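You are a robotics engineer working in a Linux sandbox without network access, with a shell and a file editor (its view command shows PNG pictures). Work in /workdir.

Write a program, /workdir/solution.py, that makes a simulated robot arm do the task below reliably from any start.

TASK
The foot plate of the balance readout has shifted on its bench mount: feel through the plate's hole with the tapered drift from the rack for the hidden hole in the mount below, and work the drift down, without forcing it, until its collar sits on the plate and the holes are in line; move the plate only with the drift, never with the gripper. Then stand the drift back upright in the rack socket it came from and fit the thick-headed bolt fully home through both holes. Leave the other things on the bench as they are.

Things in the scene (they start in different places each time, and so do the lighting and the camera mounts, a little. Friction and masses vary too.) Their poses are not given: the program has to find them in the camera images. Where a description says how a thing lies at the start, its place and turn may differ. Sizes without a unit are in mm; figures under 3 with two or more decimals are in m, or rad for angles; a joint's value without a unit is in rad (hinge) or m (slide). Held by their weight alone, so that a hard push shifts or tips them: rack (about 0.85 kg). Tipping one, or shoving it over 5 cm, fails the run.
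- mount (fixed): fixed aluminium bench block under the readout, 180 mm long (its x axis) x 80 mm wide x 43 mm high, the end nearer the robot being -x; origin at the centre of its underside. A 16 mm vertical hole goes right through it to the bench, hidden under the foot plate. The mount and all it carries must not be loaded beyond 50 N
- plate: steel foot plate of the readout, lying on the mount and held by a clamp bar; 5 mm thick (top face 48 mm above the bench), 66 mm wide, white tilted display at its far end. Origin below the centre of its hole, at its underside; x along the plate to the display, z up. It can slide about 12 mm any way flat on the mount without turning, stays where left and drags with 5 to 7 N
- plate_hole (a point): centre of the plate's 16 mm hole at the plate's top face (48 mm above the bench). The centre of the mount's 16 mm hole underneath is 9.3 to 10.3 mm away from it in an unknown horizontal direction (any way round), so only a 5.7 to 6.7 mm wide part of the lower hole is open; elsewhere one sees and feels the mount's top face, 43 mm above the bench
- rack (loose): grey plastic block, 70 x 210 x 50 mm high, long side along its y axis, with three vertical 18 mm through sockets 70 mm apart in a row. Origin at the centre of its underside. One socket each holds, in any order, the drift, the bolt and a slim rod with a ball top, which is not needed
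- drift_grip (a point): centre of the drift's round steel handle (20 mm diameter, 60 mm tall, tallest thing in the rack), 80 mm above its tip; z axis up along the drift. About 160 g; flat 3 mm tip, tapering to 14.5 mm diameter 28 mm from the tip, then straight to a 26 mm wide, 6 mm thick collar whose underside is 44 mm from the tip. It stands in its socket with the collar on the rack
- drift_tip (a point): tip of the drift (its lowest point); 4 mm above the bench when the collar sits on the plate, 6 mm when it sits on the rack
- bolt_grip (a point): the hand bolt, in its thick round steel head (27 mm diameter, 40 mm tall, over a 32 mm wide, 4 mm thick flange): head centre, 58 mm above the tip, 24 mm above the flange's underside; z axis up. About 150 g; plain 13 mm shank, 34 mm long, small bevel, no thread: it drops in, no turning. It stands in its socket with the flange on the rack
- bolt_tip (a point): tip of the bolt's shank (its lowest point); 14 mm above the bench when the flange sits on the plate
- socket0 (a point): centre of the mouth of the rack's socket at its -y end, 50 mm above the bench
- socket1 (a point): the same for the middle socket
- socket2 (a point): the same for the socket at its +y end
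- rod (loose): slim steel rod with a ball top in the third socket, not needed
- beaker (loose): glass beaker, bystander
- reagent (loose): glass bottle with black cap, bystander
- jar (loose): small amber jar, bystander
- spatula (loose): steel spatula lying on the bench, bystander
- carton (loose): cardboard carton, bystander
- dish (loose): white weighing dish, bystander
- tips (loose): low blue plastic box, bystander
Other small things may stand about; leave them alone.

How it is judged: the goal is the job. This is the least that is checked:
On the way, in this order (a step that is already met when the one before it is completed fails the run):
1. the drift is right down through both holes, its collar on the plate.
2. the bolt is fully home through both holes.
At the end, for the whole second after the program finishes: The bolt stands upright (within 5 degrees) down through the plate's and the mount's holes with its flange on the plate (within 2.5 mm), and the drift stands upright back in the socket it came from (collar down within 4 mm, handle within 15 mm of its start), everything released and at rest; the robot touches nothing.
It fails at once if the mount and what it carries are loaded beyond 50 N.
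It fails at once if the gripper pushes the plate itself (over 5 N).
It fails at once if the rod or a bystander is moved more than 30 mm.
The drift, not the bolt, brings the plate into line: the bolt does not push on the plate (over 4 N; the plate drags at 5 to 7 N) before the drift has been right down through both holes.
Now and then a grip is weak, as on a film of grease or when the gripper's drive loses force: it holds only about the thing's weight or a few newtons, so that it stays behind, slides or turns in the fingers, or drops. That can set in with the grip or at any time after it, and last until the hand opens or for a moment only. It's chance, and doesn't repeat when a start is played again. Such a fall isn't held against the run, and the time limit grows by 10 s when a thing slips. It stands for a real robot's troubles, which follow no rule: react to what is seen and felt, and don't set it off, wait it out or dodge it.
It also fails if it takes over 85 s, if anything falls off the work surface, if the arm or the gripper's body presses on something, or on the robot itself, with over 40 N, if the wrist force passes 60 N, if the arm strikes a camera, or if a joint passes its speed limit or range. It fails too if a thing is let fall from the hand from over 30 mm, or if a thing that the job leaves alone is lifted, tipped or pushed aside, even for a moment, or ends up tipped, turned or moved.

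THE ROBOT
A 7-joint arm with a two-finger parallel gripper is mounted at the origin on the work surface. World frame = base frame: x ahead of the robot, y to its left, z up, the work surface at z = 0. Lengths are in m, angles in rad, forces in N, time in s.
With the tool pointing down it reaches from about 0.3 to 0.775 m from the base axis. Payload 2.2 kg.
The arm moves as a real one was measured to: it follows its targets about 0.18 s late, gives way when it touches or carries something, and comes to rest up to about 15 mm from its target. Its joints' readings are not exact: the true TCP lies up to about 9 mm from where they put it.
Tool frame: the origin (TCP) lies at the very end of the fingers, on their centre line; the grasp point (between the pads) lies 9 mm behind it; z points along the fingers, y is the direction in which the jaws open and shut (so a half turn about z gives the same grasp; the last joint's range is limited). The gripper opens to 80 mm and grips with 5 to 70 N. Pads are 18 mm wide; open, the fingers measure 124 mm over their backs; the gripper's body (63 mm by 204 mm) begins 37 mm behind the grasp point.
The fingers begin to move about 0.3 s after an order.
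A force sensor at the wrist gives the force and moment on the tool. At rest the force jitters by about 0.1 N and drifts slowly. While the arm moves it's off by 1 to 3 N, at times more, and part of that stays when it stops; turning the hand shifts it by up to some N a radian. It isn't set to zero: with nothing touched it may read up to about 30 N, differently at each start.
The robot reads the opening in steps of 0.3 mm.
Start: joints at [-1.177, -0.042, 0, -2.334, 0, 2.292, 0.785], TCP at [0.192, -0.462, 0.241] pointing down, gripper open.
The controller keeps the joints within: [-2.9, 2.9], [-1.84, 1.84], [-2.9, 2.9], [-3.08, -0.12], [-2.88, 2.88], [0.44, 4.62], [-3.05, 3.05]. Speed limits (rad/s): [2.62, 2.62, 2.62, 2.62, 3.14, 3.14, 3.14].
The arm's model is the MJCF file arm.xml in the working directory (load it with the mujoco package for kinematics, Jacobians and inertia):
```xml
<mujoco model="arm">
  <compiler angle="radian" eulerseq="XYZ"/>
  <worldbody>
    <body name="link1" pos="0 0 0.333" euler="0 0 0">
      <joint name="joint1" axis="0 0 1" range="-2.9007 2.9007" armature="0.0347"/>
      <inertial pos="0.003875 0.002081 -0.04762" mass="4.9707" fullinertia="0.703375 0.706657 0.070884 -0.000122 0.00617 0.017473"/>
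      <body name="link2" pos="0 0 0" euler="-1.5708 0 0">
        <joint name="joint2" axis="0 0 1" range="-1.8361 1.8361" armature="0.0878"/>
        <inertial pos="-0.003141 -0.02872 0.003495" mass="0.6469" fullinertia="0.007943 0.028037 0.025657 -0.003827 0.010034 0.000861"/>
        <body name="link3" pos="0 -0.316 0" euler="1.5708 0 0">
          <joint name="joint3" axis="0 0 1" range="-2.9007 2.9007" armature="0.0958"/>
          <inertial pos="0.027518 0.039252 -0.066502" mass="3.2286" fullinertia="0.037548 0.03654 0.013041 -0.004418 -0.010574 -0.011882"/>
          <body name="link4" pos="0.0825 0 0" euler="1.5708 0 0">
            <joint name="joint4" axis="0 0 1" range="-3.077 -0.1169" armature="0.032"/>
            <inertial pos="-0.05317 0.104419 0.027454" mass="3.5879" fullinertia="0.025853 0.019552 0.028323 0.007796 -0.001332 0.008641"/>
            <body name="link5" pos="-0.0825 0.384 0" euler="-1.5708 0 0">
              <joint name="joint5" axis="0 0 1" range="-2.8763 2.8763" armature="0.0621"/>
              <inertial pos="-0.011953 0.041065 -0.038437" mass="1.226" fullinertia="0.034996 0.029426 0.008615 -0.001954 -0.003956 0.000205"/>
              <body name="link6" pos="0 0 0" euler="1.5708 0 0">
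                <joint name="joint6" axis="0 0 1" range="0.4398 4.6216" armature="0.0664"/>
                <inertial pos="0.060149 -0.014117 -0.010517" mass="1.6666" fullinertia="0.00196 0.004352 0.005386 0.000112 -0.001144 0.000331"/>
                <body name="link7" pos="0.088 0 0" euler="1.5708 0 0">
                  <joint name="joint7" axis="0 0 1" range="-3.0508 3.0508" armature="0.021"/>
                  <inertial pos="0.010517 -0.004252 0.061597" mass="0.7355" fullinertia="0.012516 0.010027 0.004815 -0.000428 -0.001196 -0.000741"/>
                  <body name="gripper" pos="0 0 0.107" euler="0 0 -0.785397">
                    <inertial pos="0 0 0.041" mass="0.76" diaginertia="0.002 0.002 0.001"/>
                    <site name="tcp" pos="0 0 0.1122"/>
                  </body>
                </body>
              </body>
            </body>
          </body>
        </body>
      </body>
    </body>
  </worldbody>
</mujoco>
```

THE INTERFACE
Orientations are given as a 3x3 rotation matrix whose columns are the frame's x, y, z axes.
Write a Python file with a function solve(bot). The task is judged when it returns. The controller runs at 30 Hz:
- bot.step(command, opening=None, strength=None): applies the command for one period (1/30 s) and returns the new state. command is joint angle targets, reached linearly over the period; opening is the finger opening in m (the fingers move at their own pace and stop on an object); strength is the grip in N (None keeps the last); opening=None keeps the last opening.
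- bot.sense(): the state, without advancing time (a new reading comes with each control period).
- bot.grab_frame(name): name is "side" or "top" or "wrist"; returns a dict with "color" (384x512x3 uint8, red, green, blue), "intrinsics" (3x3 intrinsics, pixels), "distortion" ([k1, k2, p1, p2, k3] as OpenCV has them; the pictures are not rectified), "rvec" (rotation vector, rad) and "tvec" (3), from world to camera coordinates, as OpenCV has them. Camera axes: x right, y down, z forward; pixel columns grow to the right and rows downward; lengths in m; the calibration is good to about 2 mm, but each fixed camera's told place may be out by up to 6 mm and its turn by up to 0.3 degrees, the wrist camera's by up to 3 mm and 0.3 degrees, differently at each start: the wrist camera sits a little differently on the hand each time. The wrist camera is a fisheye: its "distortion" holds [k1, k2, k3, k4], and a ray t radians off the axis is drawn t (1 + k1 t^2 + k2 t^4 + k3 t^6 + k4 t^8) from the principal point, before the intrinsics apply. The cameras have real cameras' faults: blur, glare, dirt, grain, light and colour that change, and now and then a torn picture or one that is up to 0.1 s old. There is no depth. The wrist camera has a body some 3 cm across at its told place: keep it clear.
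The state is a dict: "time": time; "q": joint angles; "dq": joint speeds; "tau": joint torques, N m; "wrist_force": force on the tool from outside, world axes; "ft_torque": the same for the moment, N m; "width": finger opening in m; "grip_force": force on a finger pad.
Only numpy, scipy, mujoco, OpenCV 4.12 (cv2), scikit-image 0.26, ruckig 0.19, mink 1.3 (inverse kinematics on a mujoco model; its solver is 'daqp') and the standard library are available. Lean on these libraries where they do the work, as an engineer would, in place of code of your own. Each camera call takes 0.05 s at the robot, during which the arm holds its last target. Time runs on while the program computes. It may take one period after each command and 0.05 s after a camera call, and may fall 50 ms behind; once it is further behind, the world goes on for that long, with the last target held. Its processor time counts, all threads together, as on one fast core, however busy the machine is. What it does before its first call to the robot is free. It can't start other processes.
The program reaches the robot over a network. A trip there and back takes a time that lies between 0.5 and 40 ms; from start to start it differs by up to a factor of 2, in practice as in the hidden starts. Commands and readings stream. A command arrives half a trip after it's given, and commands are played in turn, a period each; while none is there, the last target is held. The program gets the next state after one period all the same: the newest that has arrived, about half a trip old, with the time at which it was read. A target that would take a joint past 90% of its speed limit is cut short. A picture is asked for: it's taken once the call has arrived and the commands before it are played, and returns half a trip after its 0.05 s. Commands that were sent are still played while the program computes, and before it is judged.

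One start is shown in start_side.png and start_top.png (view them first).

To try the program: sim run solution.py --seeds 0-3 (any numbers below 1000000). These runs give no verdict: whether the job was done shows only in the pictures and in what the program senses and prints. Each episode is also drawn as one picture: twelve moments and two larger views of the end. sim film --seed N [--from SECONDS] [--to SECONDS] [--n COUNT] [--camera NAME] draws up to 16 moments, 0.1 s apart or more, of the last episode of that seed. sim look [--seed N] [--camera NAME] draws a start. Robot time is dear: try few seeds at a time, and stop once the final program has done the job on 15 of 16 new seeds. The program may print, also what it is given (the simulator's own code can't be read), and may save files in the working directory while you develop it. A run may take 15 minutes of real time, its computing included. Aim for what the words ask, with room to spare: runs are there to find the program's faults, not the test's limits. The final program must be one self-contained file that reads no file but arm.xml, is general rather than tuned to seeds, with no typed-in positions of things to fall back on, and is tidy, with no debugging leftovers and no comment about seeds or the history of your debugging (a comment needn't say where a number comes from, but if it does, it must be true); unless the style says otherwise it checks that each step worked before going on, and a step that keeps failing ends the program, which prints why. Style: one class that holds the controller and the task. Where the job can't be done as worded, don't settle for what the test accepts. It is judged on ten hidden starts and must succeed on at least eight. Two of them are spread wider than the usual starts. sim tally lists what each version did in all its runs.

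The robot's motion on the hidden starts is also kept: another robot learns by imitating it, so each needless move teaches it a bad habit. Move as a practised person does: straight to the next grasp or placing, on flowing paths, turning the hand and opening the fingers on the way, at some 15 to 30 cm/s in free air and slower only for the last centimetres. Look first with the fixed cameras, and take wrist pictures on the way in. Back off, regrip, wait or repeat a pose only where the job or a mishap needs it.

View /workdir/start_side.png

View /workdir/start_top.png

```bash
cd /workdir; ls -la; sim --help; sim run --help; sim look --help; sim film --help; nproc; python -V
```

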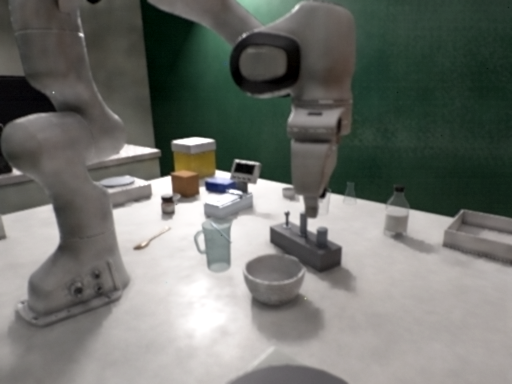

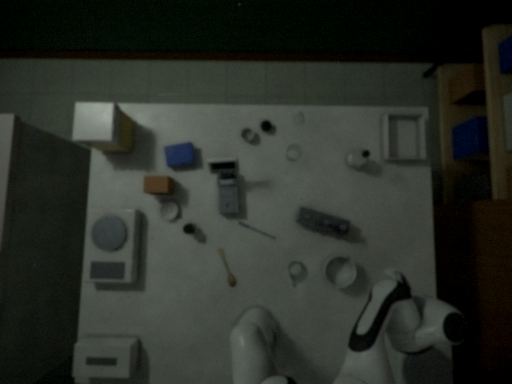

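```text
total 468
drwxr-xr-x  3 agent agent   4096 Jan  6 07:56 .
drwxr-xr-x 23 root  root    4096 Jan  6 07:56 ..
-rw-r--r--  1 agent agent   2541 Jan  1  1970 arm.xml
drwxr-xr-x  2 agent agent   4096 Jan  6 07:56 pics
-rw-r--r--  1 agent agent 223037 Jan  1  1970 start_side.png
-rw-r--r--  1 agent agent 235712 Jan  1  1970 start_top.png
usage: sim [-h] {run,look,film,tally} ...

positional arguments:
  {run,look,film,tally}

options:
  -h, --help            show this help message and exit
usage: sim run [-h] [--seeds SEEDS] [--film] program

positional arguments:
  program

options:
  -h, --help     show this help message and exit
  --seeds SEEDS
  --film
usage: sim look [-h] [--seed SEED] [--camera CAMERA]

options:
  -h, --help       show this help message and exit
  --seed SEED
  --camera CAMERA
usage: sim film [-h] [--seed SEED] [--from START] [--to STOP] [--n N]
                [--camera CAMERA]

options:
  -h, --help       show this help message and exit
  --seed SEED
  --from START
  --to STOP
  --n N
  --camera CAMERA
4
Python 3.13.15
```

```bash
cd /workdir; mkdir -p dev data; cat > dev/grab.py <<'E'
import pickle, numpy as np, time, os
def solve(bot):
    s=bot.sense()
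    out={'s':s}
    for n in ['top','side','wrist']:
        out[n]=[bot.grab_frame(n) for _ in range(3)]
    k=len([f for f in os.listdir('data') if f.startswith('g')])
    pickle.dump(out,open(f'data/g{k}.pkl','wb'))
    print(k,s)
    for n in ['top','side','wrist']:
        print(n,{a:b for a,b in out[n][0].items() if a!='color'})
E
time sim run dev/grab.py --seeds 0-1; ls data pics; sim tally
```

```text
seed 0: ran (1.76 s)
  peaks (forces smoothed over 0.04 s; joint_speed as a share of its limit): {'wrist_N': 0.05, 'joint_speed': 0.0}
  printed:
    1 {'time': 0.0, 'q': array([-1.17712524e+00, -4.25713887e-02,  1.48228645e-04, -2.33758205e+00,
            6.66928779e-08,  2.29238154e+00,  7.85447229e-01]), 'dq': array([-1.97703756e-03,  4.81198849e-07, -1.67825181e-03,  1.28719706e-04,
            5.18507447e-04,  2.78088924e-03,  5.92726132e-04]), 'tau': array([-1.55692241e-02, -2.68782796e+01, -3.56563808e-02,  2.11094464e+01,
            4.68233043e-01,  2.37522551e+00,  8.21788207e-02]), 'wrist_force': array([  9.02639293,  17.54714951, -29.40413196]), 'ft_torque': array([ 0.53783287, -0.02835155,  0.14696949]), 'grip_force': 0.0, 'width': 0.080388}
    top {'intrinsics': array([[280.064,   0.   , 254.54 ],
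           [  0.   , 280.064, 192.076],
           [  0.   ,   0.   ,   1.   ]]), 'distortion': array([0., 0., 0., 0., 0.]), 'rvec': array([ 2.15385081, -2.1694595 ,  0.13029908]), 'tvec': array([-0.00184849,  0.56265307,  1.15376966])}
    side {'intrinsics': array([[348.82133333,   0.        , 255.5       ],
           [  0.        , 348.82133333, 191.5       ],
           [  0.        ,   0.        ,   1.        ]]), 'distortion': array([-0.05,  0.06,  0.  ,  0.  ,  0.  ]), 'rvec': array([ 1.75147514, -0.76110277,  0.57503365]), 'tvec': array([-0.38478792,  0.18869893,  0.80116733])}
    wrist {'intrinsics': array([[198.0064,   0.    , 255.2248],
           [  0.    , 198.0544, 189.7336],
           [  0.    ,   0.    ,   1.    ]]), 'distortion': array([-0.02238,  0.00092, -0.00021, -0.00045]), 'rvec': array([-0.5892399 ,  2.95444193,  0.57481336]), 'tvec': array([-0.00066925,  0.4125701 ,  0.52463637])}
seed 1: ran (1.77 s)
  peaks (forces smoothed over 0.04 s; joint_speed as a share of its limit): {'wrist_N': 0.05, 'joint_speed': 0.0}
  printed:
    0 {'time': 0.0, 'q': array([-1.17709482e+00, -4.25435144e-02,  1.05811551e-04, -2.33761233e+00,
            8.65869315e-06,  2.29246199e+00,  7.85387111e-01]), 'dq': array([-0.00169499,  0.00071679,  0.00200166,  0.00179732,  0.00076062,
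            0.00131682,  0.00114532]), 'tau': array([-1.33844269e-02, -2.68620226e+01, -2.78410645e-02,  2.11287985e+01,
            4.82714542e-01,  2.38146932e+00,  8.19242803e-02]), 'wrist_force': array([  2.66788023, -16.58673729,  -7.57843601]), 'ft_torque': array([ 0.03571218, -0.00497048,  0.0130499 ]), 'grip_force': 0.0, 'width': 0.080388}
    top {'intrinsics': array([[280.064,   0.   , 254.54 ],
           [  0.   , 280.064, 192.076],
           [  0.   ,   0.   ,   1.   ]]), 'distortion': array([0., 0., 0., 0., 0.]), 'rvec': array([ 2.13353999, -2.17776246,  0.13538003]), 'tvec': array([0.01855492, 0.55636681, 1.17295041])}
    side {'intrinsics': array([[348.82133333,   0.        , 255.5       ],
           [  0.        , 348.82133333, 191.5       ],
           [  0.        ,   0.        ,   1.        ]]), 'distortion': array([-0.05,  0.06,  0.  ,  0.  ,  0.  ]), 'rvec': array([ 1.74725225, -0.79567061,  0.54659447]), 'tvec': array([-0.36576788,  0.20852027,  0.79987869])}
    wrist {'intrinsics': array([[198.0064,   0.    , 255.2248],
           [  0.    , 198.0544, 189.7336],
           [  0.    ,   0.    ,   1.    ]]), 'distortion': array([-0.02238,  0.00092, -0.00021, -0.00045]), 'rvec': array([-0.5892399 ,  2.95444193,  0.57481336]), 'tvec': array([-0.00066734,  0.41257022,  0.52463666])}
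2 run
data:
g0.pkl
g1.pkl

pics:
version 1, dev/grab.py: 2 runs, on seeds 0-1; peak wrist force 0 N, highest fall 0 mm, largest shift of a thing to be left alone 0 mm
The program as it stands hasn't run.

real	0m7.021s
user	0m0.024s
sys	0m0.010s
```

```bash
cd /workdir; rm data/*; cat > dev/grab.py <<'E'
import pickle, numpy as np
def solve(bot):
    s=bot.sense()
    out={'s':s}
    for n,k in [('top',3),('side',2),('wrist',1)]:
        out[n]=[bot.grab_frame(n) for _ in range(k)]
    key='%06d'%(abs(out['top'][0]['tvec'][0])*1e8%1e6)
    pickle.dump(out,open(f'data/g{key}.pkl','wb'))
    print('KEY',key, bot.sense()['time'])
E
sim run dev/grab.py --seeds 0-11 > /tmp/o; python - <<'E'
import re,os
t=open('/tmp/o').read()
for s,k in re.findall(r'seed (\d+):.*?KEY (\d+)',t,re.S): os.rename(f'data/g{k}.pkl',f'data/s{s}.pkl')
print(t[-400:])
import pickle,cv2,numpy as np
for cam in ['top','side','wrist']:
    ims=[pickle.load(open(f'data/s{s}.pkl','rb'))[cam][0]['color'] for s in range(12)]
    cv2.imwrite(f'/tmp/{cam}.png',np.vstack([np.hstack(ims[i:i+4]) for i in (0,4,8)])[...,::-1])
E
```

View /tmp/top.png

View /tmp/side.png

View /tmp/wrist.png

```text
, 'joint_speed': 0.0}
  printed:
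    KEY 672358 0.3083
seed 10: ran (1.61 s)
  peaks (forces smoothed over 0.04 s; joint_speed as a share of its limit): {'wrist_N': 0.05, 'joint_speed': 0.0}
  printed:
    KEY 109536 0.3083
seed 11: ran (1.61 s)
  peaks (forces smoothed over 0.04 s; joint_speed as a share of its limit): {'wrist_N': 0.05, 'joint_speed': 0.0}
  printed:
    KEY 005809 0.3083
12 run
```

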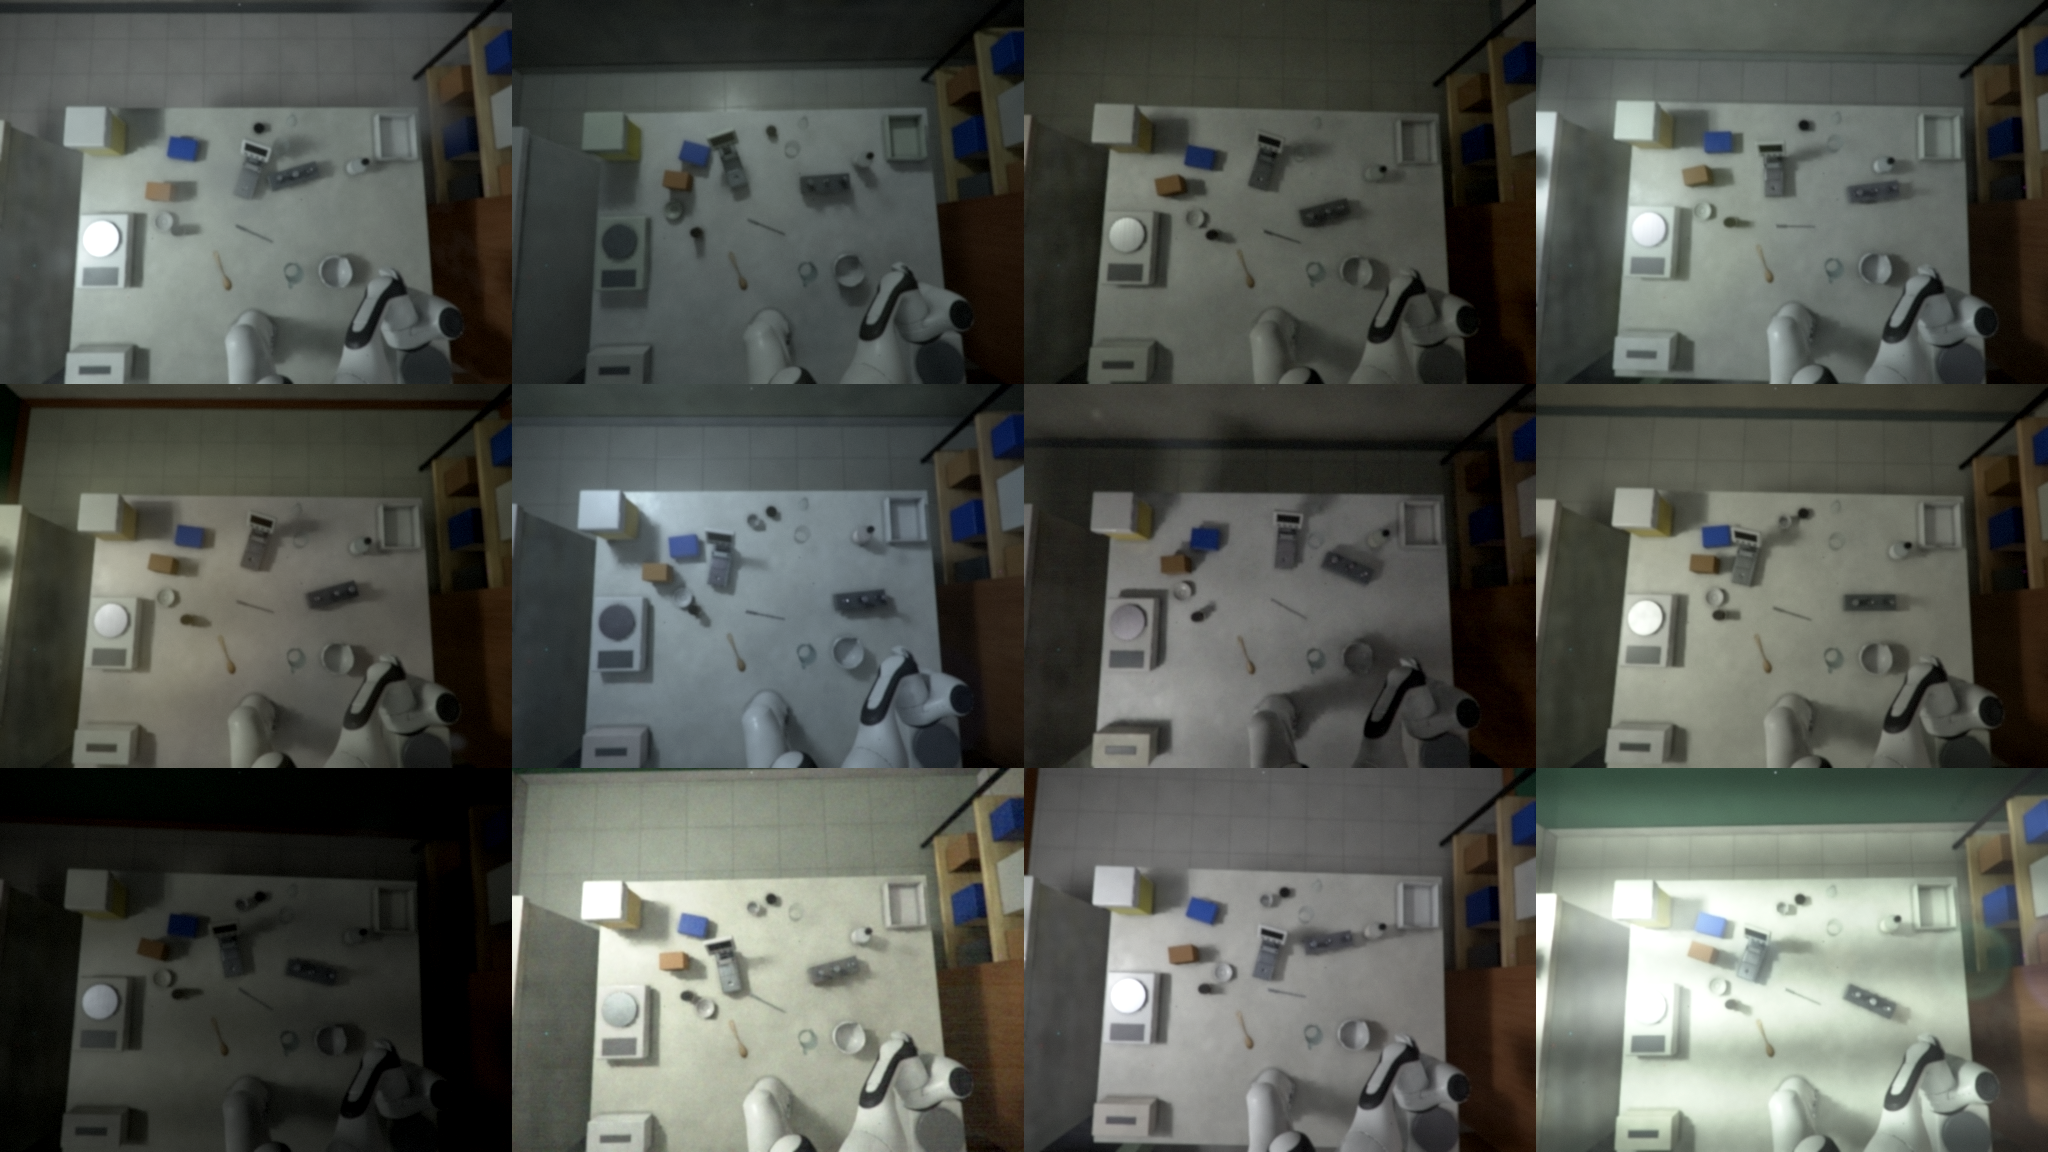

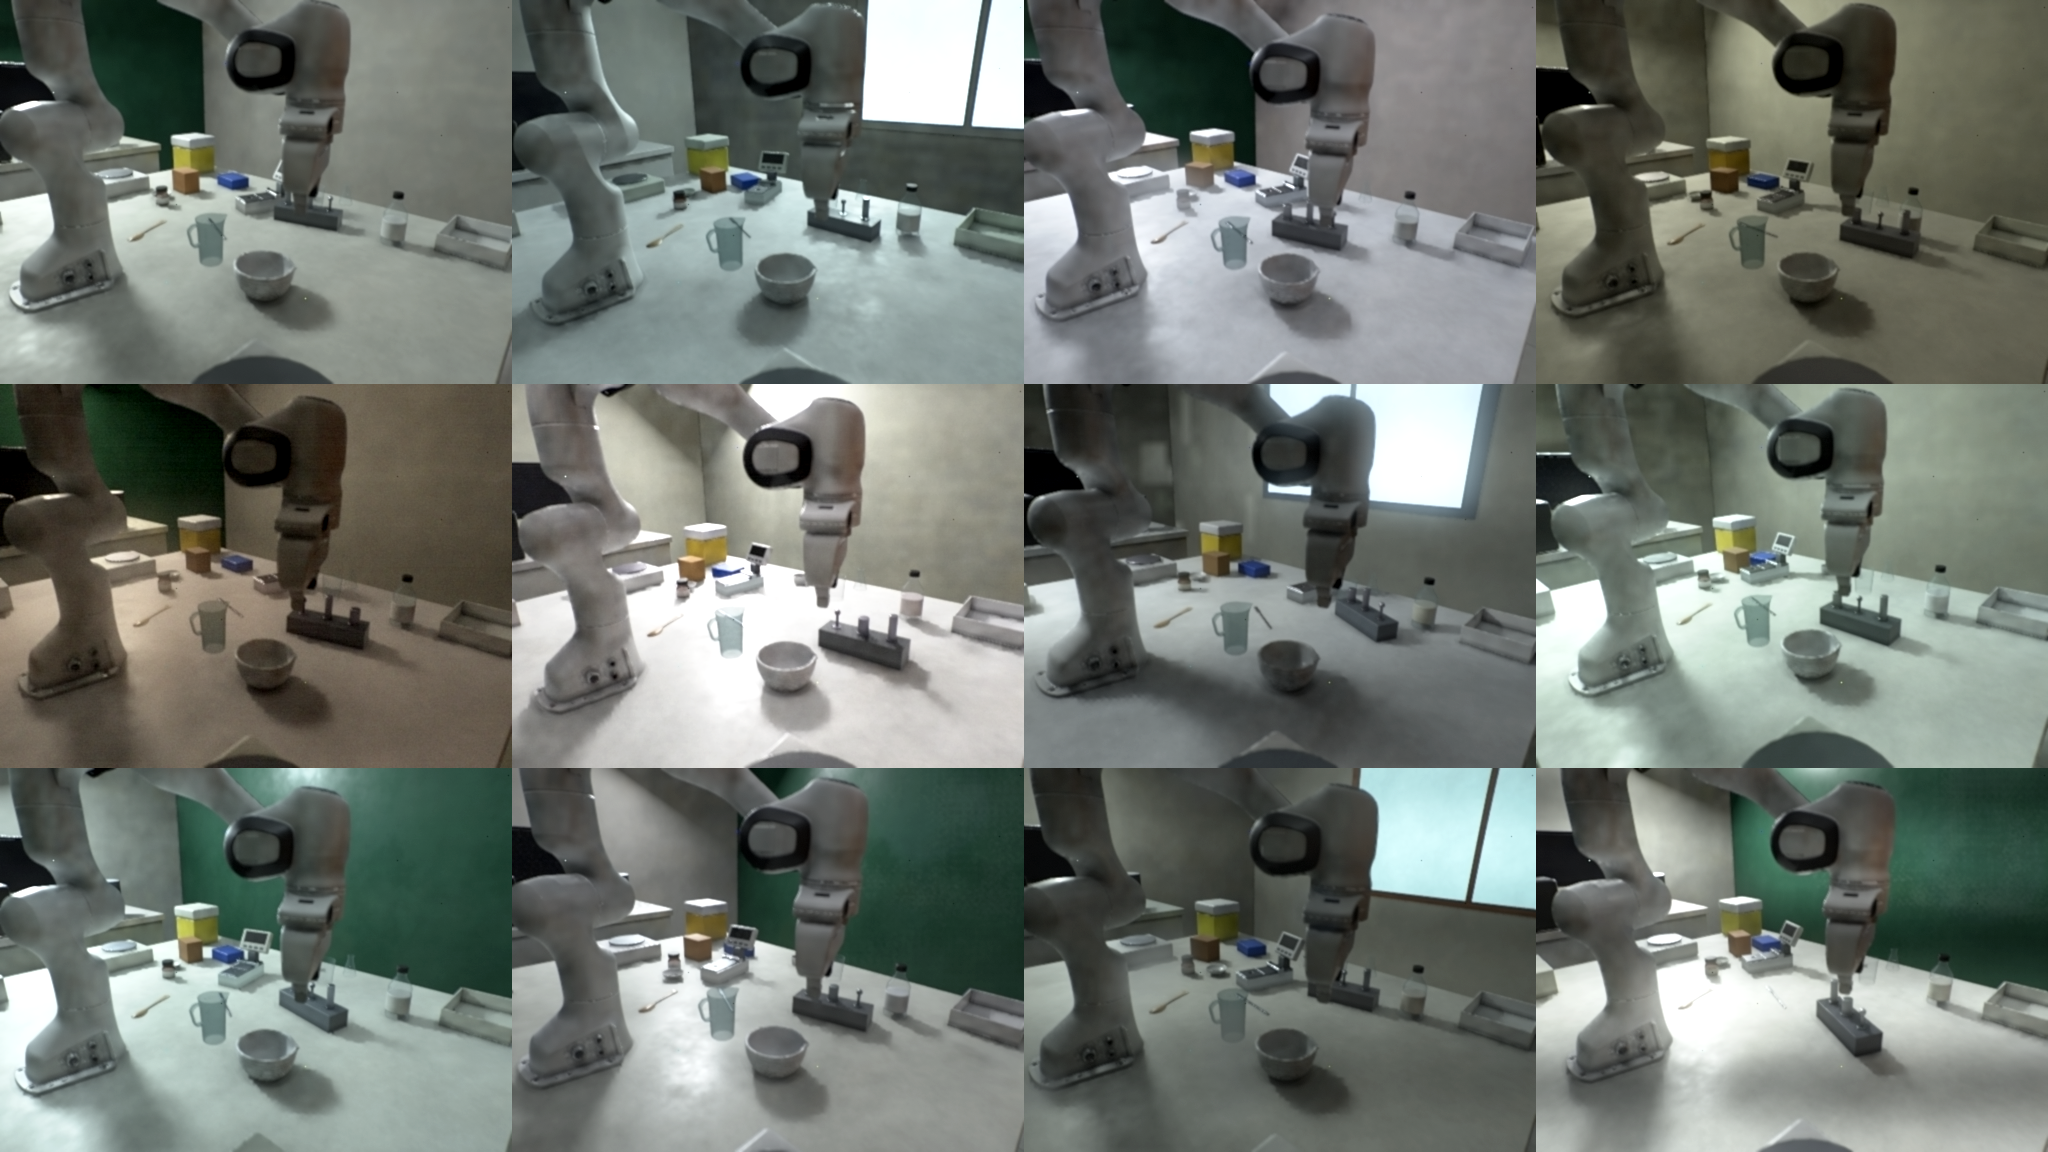

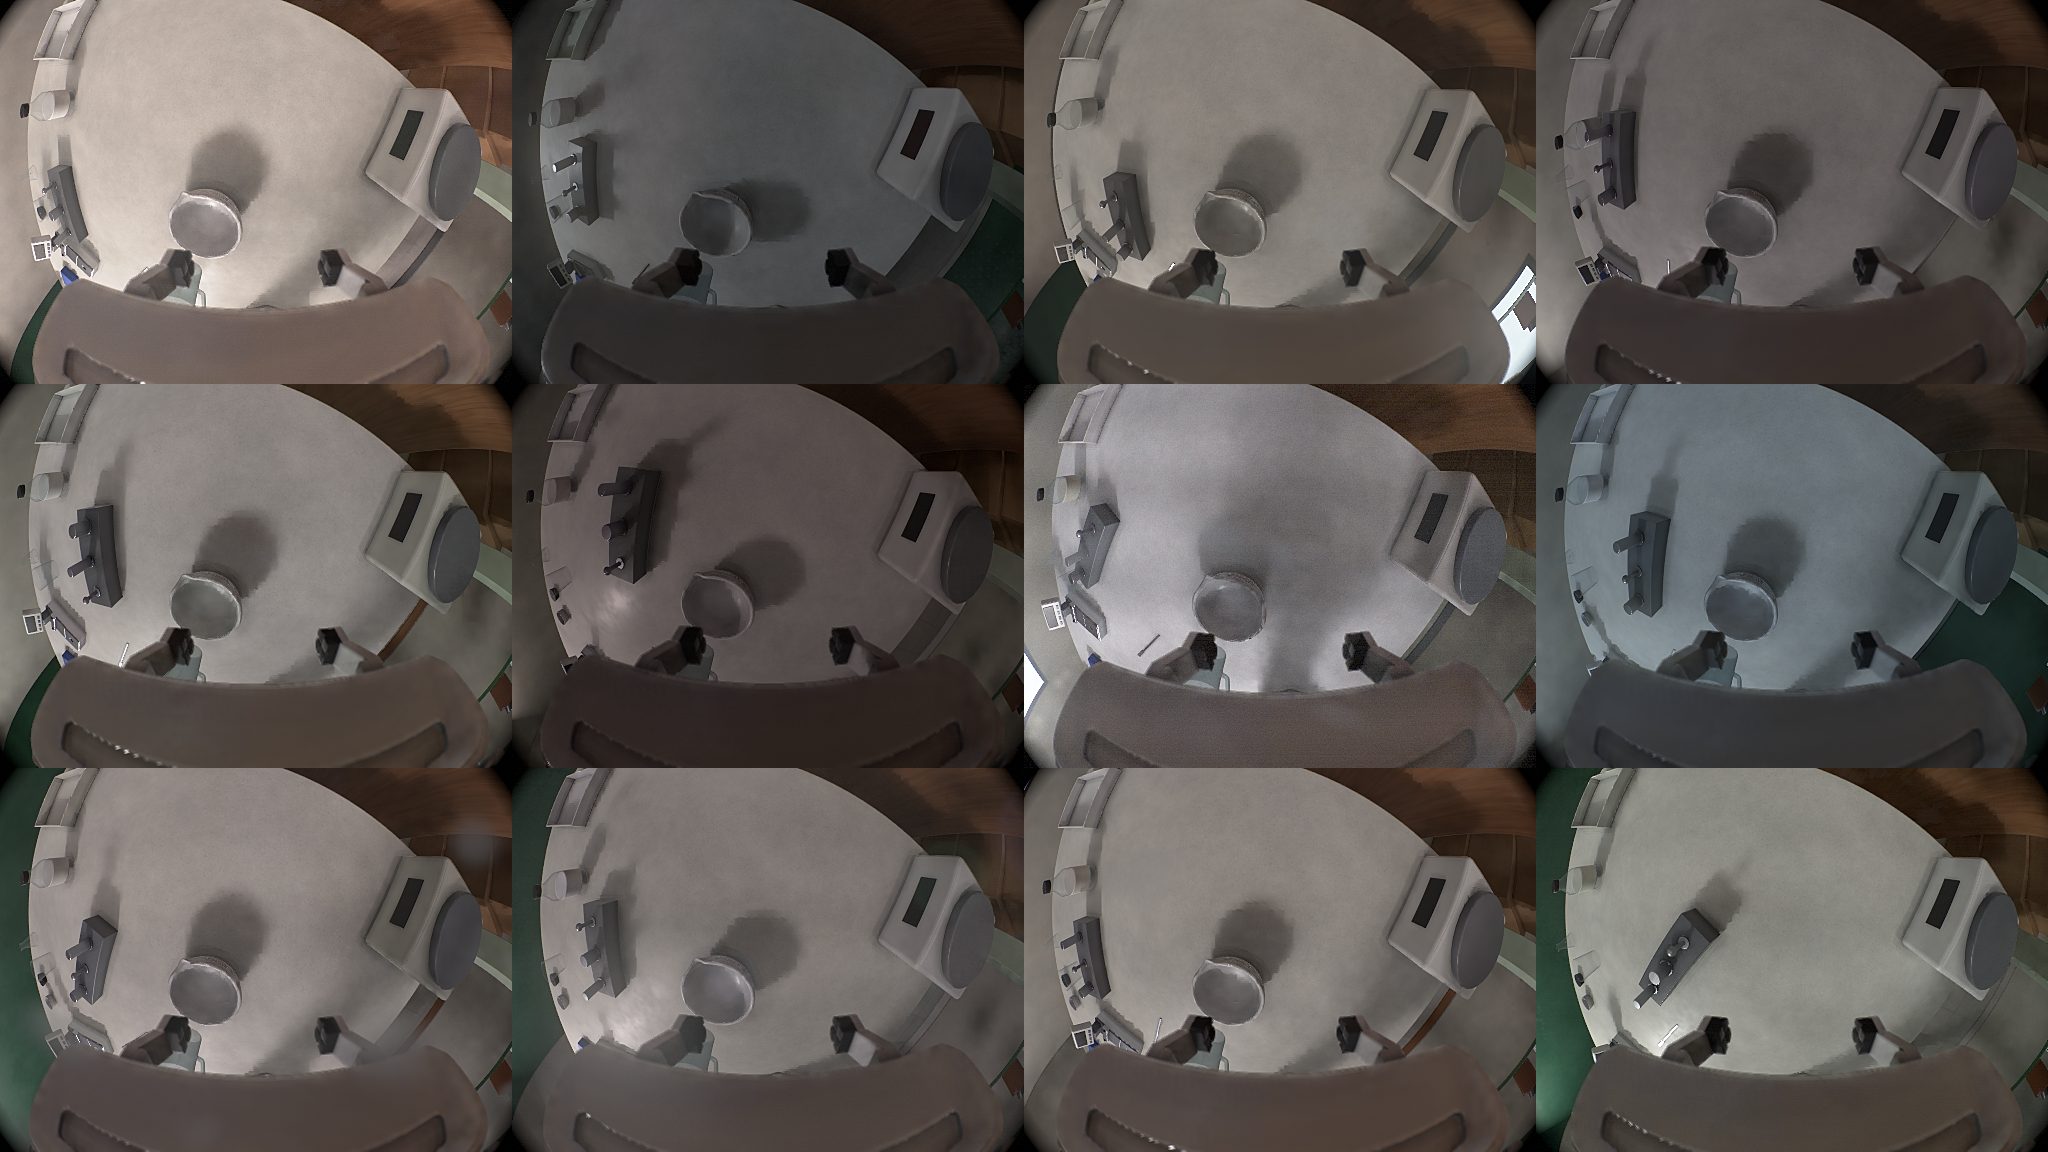

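```bash
cd /workdir; cat > dev/common.py <<'E'
import pickle,cv2,numpy as np,mujoco
np.set_printoptions(precision=4,suppress=True,linewidth=160)
m=mujoco.MjModel.from_xml_path('/workdir/arm.xml'); d=mujoco.MjData(m)
def fk(q):
    d.qpos[:]=q; mujoco.mj_kinematics(m,d); return d.site_xpos[0].copy(), d.site_xmat[0].reshape(3,3).copy()
def pose(f):
    R=cv2.Rodrigues(np.array(f['rvec']))[0]; return -R.T@f['tvec'],R.T
def proj(f,P):
    c,R=pose(f); X=(np.asarray(P)-c)@R; D=f['distortion'];K=f['intrinsics']
    if len(D)==4:
        r=np.hypot(X[...,0],X[...,1])+1e-12; t=np.arctan2(r,X[...,2]); s=t*(1+D[0]*t**2+D[1]*t**4+D[2]*t**6+D[3]*t**8)/r
        u=X[...,:2]*s[...,None]
    else:
        u=X[...,:2]/X[...,2:]; r2=(u**2).sum(-1,keepdims=True); u=u*(1+D[0]*r2+D[1]*r2**2)
    return u*[K[0,0],K[1,1]]+K[:2,2]
def ortho(f,x0,x1,y0,y1,z,res,img=None):
    X,Y=np.meshgrid(np.arange(x1,x0,-res),np.arange(y1,y0,-res),indexing='ij')
    uv=proj(f,np.stack([X,Y,0*X+z],-1)).astype(np.float32)
    return cv2.remap(f['color'] if img is None else img,uv[...,0],uv[...,1],cv2.INTER_CUBIC)
def load(s): return pickle.load(open(f'/workdir/data/s{s}.pkl','rb'))
E
cat > /tmp/a.py <<'E'
import sys; sys.path.insert(0,'dev')
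from common import *
ims=[]
for s in range(12):
    D=load(s); p,R=fk(D['s']['q']); c,Rc=pose(D['wrist'][0])
    if s<2: print(p,R,R.T@(c-p),R.T@Rc,pose(D['top'][0]),pose(D['side'][0]),sep='\n')
    im=np.mean([f['color'] for f in D['top']],0).astype(np.float32)
    o=ortho(D['top'][0],.25,.85,-.55,.35,.048,.0015,im); ims.append(np.clip(o/np.median(o)*150,0,255).astype(np.uint8))
cv2.imwrite('/tmp/top.png',np.vstack([np.hstack(ims[i:i+3]) for i in (0,3,6,9)])[...,::-1])
E
python /tmp/a.py
```

View /tmp/top.png

```text
[ 0.1914 -0.4605  0.2402]
[[ 0.3837 -0.9235 -0.001 ]
 [-0.9235 -0.3837  0.0024]
 [-0.0026 -0.     -1.    ]]
[ 0.0802  0.0008 -0.0917]
[[-0.0001 -0.928  -0.3725]
 [ 1.     -0.     -0.0001]
 [ 0.0001 -0.3725  0.928 ]]
(array([ 0.4229, -0.0026,  1.212 ]), array([[-0.0073, -0.993 ,  0.1178],
       [-1.    ,  0.0071, -0.0028],
       [ 0.0019, -0.1178, -0.993 ]]))
(array([-0.2647, -0.7613,  0.4193]), array([[ 0.6772, -0.2101,  0.7052],
       [-0.7357, -0.2055,  0.6453],
       [ 0.0094, -0.9558, -0.2937]]))
[ 0.1914 -0.4605  0.2402]
[[ 0.3837 -0.9235 -0.001 ]
 [-0.9235 -0.3837  0.0024]
 [-0.0026 -0.     -1.    ]]
[ 0.0802  0.0008 -0.0918]
[[-0.0001 -0.928  -0.3725]
 [ 1.     -0.0001 -0.0001]
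 [ 0.0001 -0.3725  0.928 ]]
(array([0.4045, 0.0077, 1.2337]), array([[-0.0204, -0.9918,  0.126 ],
       [-0.9998,  0.0205, -0.0004],
       [-0.0021, -0.1259, -0.992 ]]))
(array([-0.2655, -0.7467,  0.4348]), array([[ 0.6696, -0.2435,  0.7017],
       [-0.7423, -0.1882,  0.6431],
       [-0.0245, -0.9515, -0.3068]]))
```

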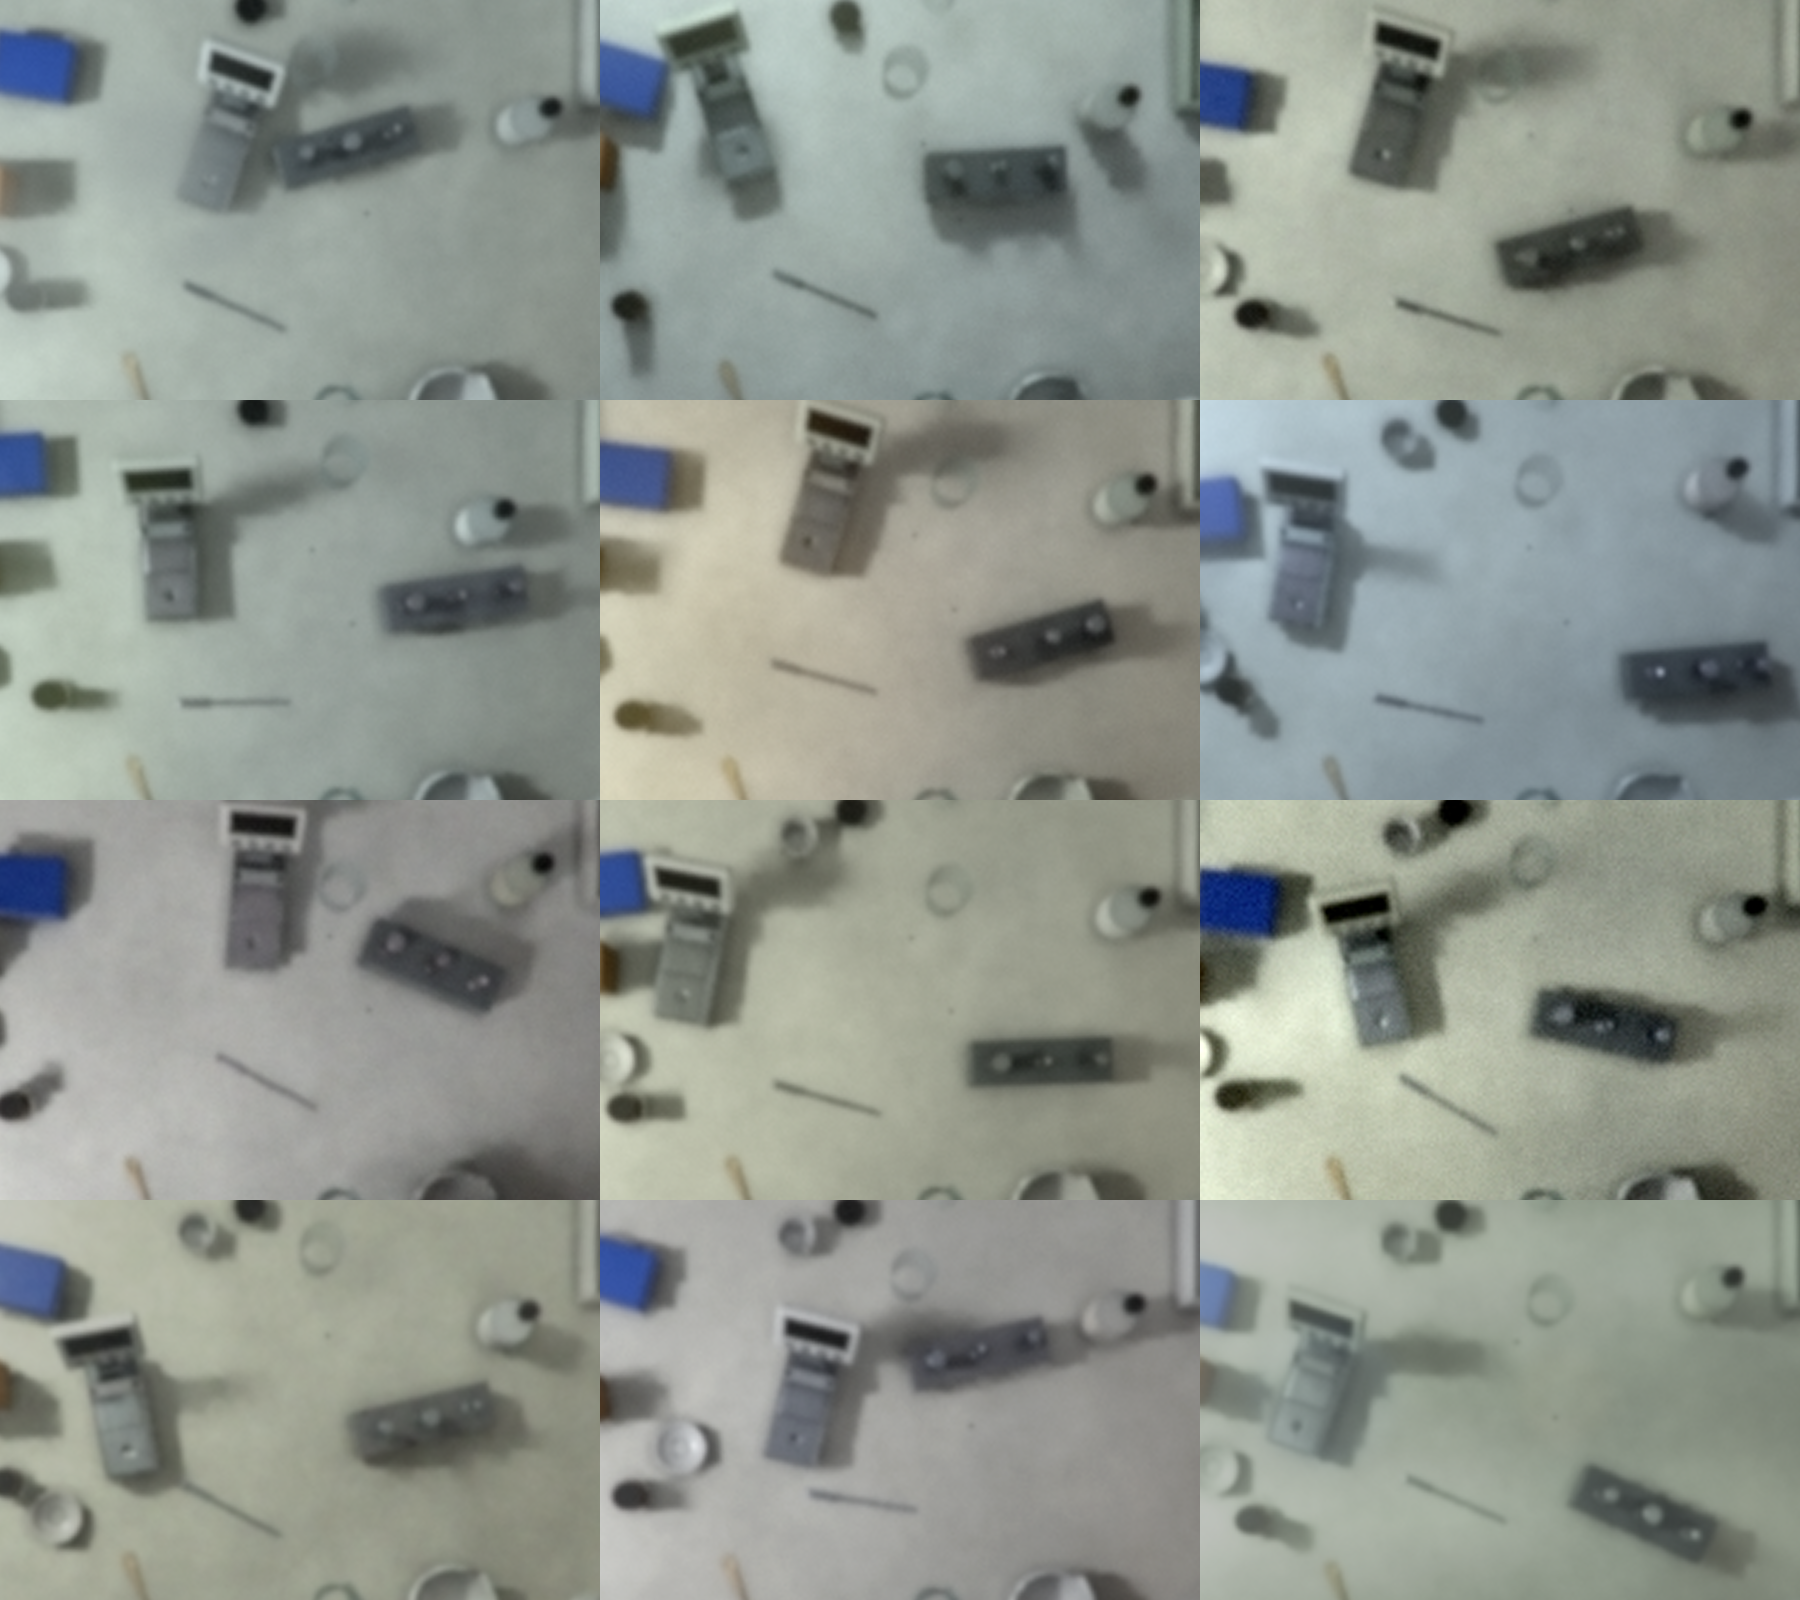

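```bash
cd /workdir; cat > dev/explore.py <<'E'
import pickle, numpy as np, mujoco, cv2
m=mujoco.MjModel.from_xml_path('arm.xml'); d=mujoco.MjData(m)
def fk(q):
    d.qpos[:]=q; mujoco.mj_kinematics(m,d); mujoco.mj_comPos(m,d); return d.site_xpos[0].copy(), d.site_xmat[0].reshape(3,3).copy()
def ik(p,yaw,q):
    c,s=np.cos(yaw),np.sin(yaw); R=np.array([[c,s,0],[s,-c,0],[0,0,-1.]]); q=q.copy()
    for _ in range(5):
        a,B=fk(q); J=np.zeros((6,7)); mujoco.mj_jacSite(m,d,J[:3],J[3:],0)
        e=np.r_[p-a,cv2.Rodrigues(R@B.T)[0].ravel()]; i=[0,1,3,4,5,6]
        q[i]+=np.linalg.solve(J[:,i],e)
    return q
def solve(bot):
    s=bot.sense(); log=[]; fr=[]
    st={'q':s['q'].copy(),'x':np.r_[fk(s['q'])[0],-1.177]}
    def go(x,T,op=None,hold=0):
        x0=st['x']; x=np.array(x); n=int(T*30)
        for i in range(n+int(hold*30)):
            t=min((i+1)/n,1); y=x0+(x-x0)*(10*t**3-15*t**4+6*t**5 if T<2.5 else t)
            st['q']=ik(y[:3],y[3],st['q']); s=bot.step(st['q'],op); log.append((st['q'],s))
        st['x']=x
    def pic(cams=('wrist',)):
        for c in cams: fr.append((c,bot.sense(),bot.grab_frame(c)))
    Y=-1.45
    go([.54,-.40,.22,Y],2,hold=1); pic()
    go([.54,-.40,.15,Y],1,hold=1); pic()
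    go([.55,-.333,.14,Y],1,0.045,hold=1); pic()
    go([.55,-.333,.2,Y],1,0.02,hold=1); pic()
    go([.54,0.0,.2,Y],2,0.0,hold=1); pic(('wrist','side'))
    go([.5575,.095,.2,Y],1,.08,hold=1); pic()
    go([.50,.13,.13,Y],1,hold=1); pic()
    go([.52,.095,.14,Y],1,hold=1); pic()
    go([.50,.095,.14,Y],3,hold=.5)
    go([.52,.095,.14,Y],3,hold=.5)
    go([.52,.115,.14,Y],3,hold=.5)
    go([.52,.095,.14,Y],3,hold=.5)
    go([.52,.095,.12,Y],3,hold=.5); pic()
    go([.52,.095,.14,Y],3,hold=.5)
    go([.50,.095,.17,0],1.5,hold=1); pic()
    pickle.dump((log,fr),open('data/ex.pkl','wb'))
E
sim run dev/explore.py --seeds 3; cat > /tmp/a.py <<'E'
import sys; sys.path.insert(0,'dev')
from common import *
log,fr=pickle.load(open('data/ex.pkl','rb'))
ims=[cv2.resize(f['color'],None,fx=1.3,fy=1.3,interpolation=cv2.INTER_CUBIC) for c,s,f in fr]; ims+=[ims[0]*0]*(12-len(ims))
cv2.imwrite('/tmp/w.png',np.vstack([np.hstack(ims[i:i+3]) for i in (0,3,6,9)])[...,::-1])
E
python /tmp/a.py; python -c "import matplotlib; print(matplotlib.__version__)"
```

View /tmp/w.png

```text
seed 3: ran (43.37 s)
  peaks (forces smoothed over 0.04 s; joint_speed as a share of its limit): {'wrist_N': 0.94, 'joint_speed': 0.56}
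seed 3 drawn, picture: /workdir/pics/film_15_3.png
1 run
Traceback (most recent call last):
  File "<string>", line 1, in <module>
    import matplotlib; print(matplotlib.__version__)
    ^^^^^^^^^^^^^^^^^
ModuleNotFoundError: No module named 'matplotlib'
```

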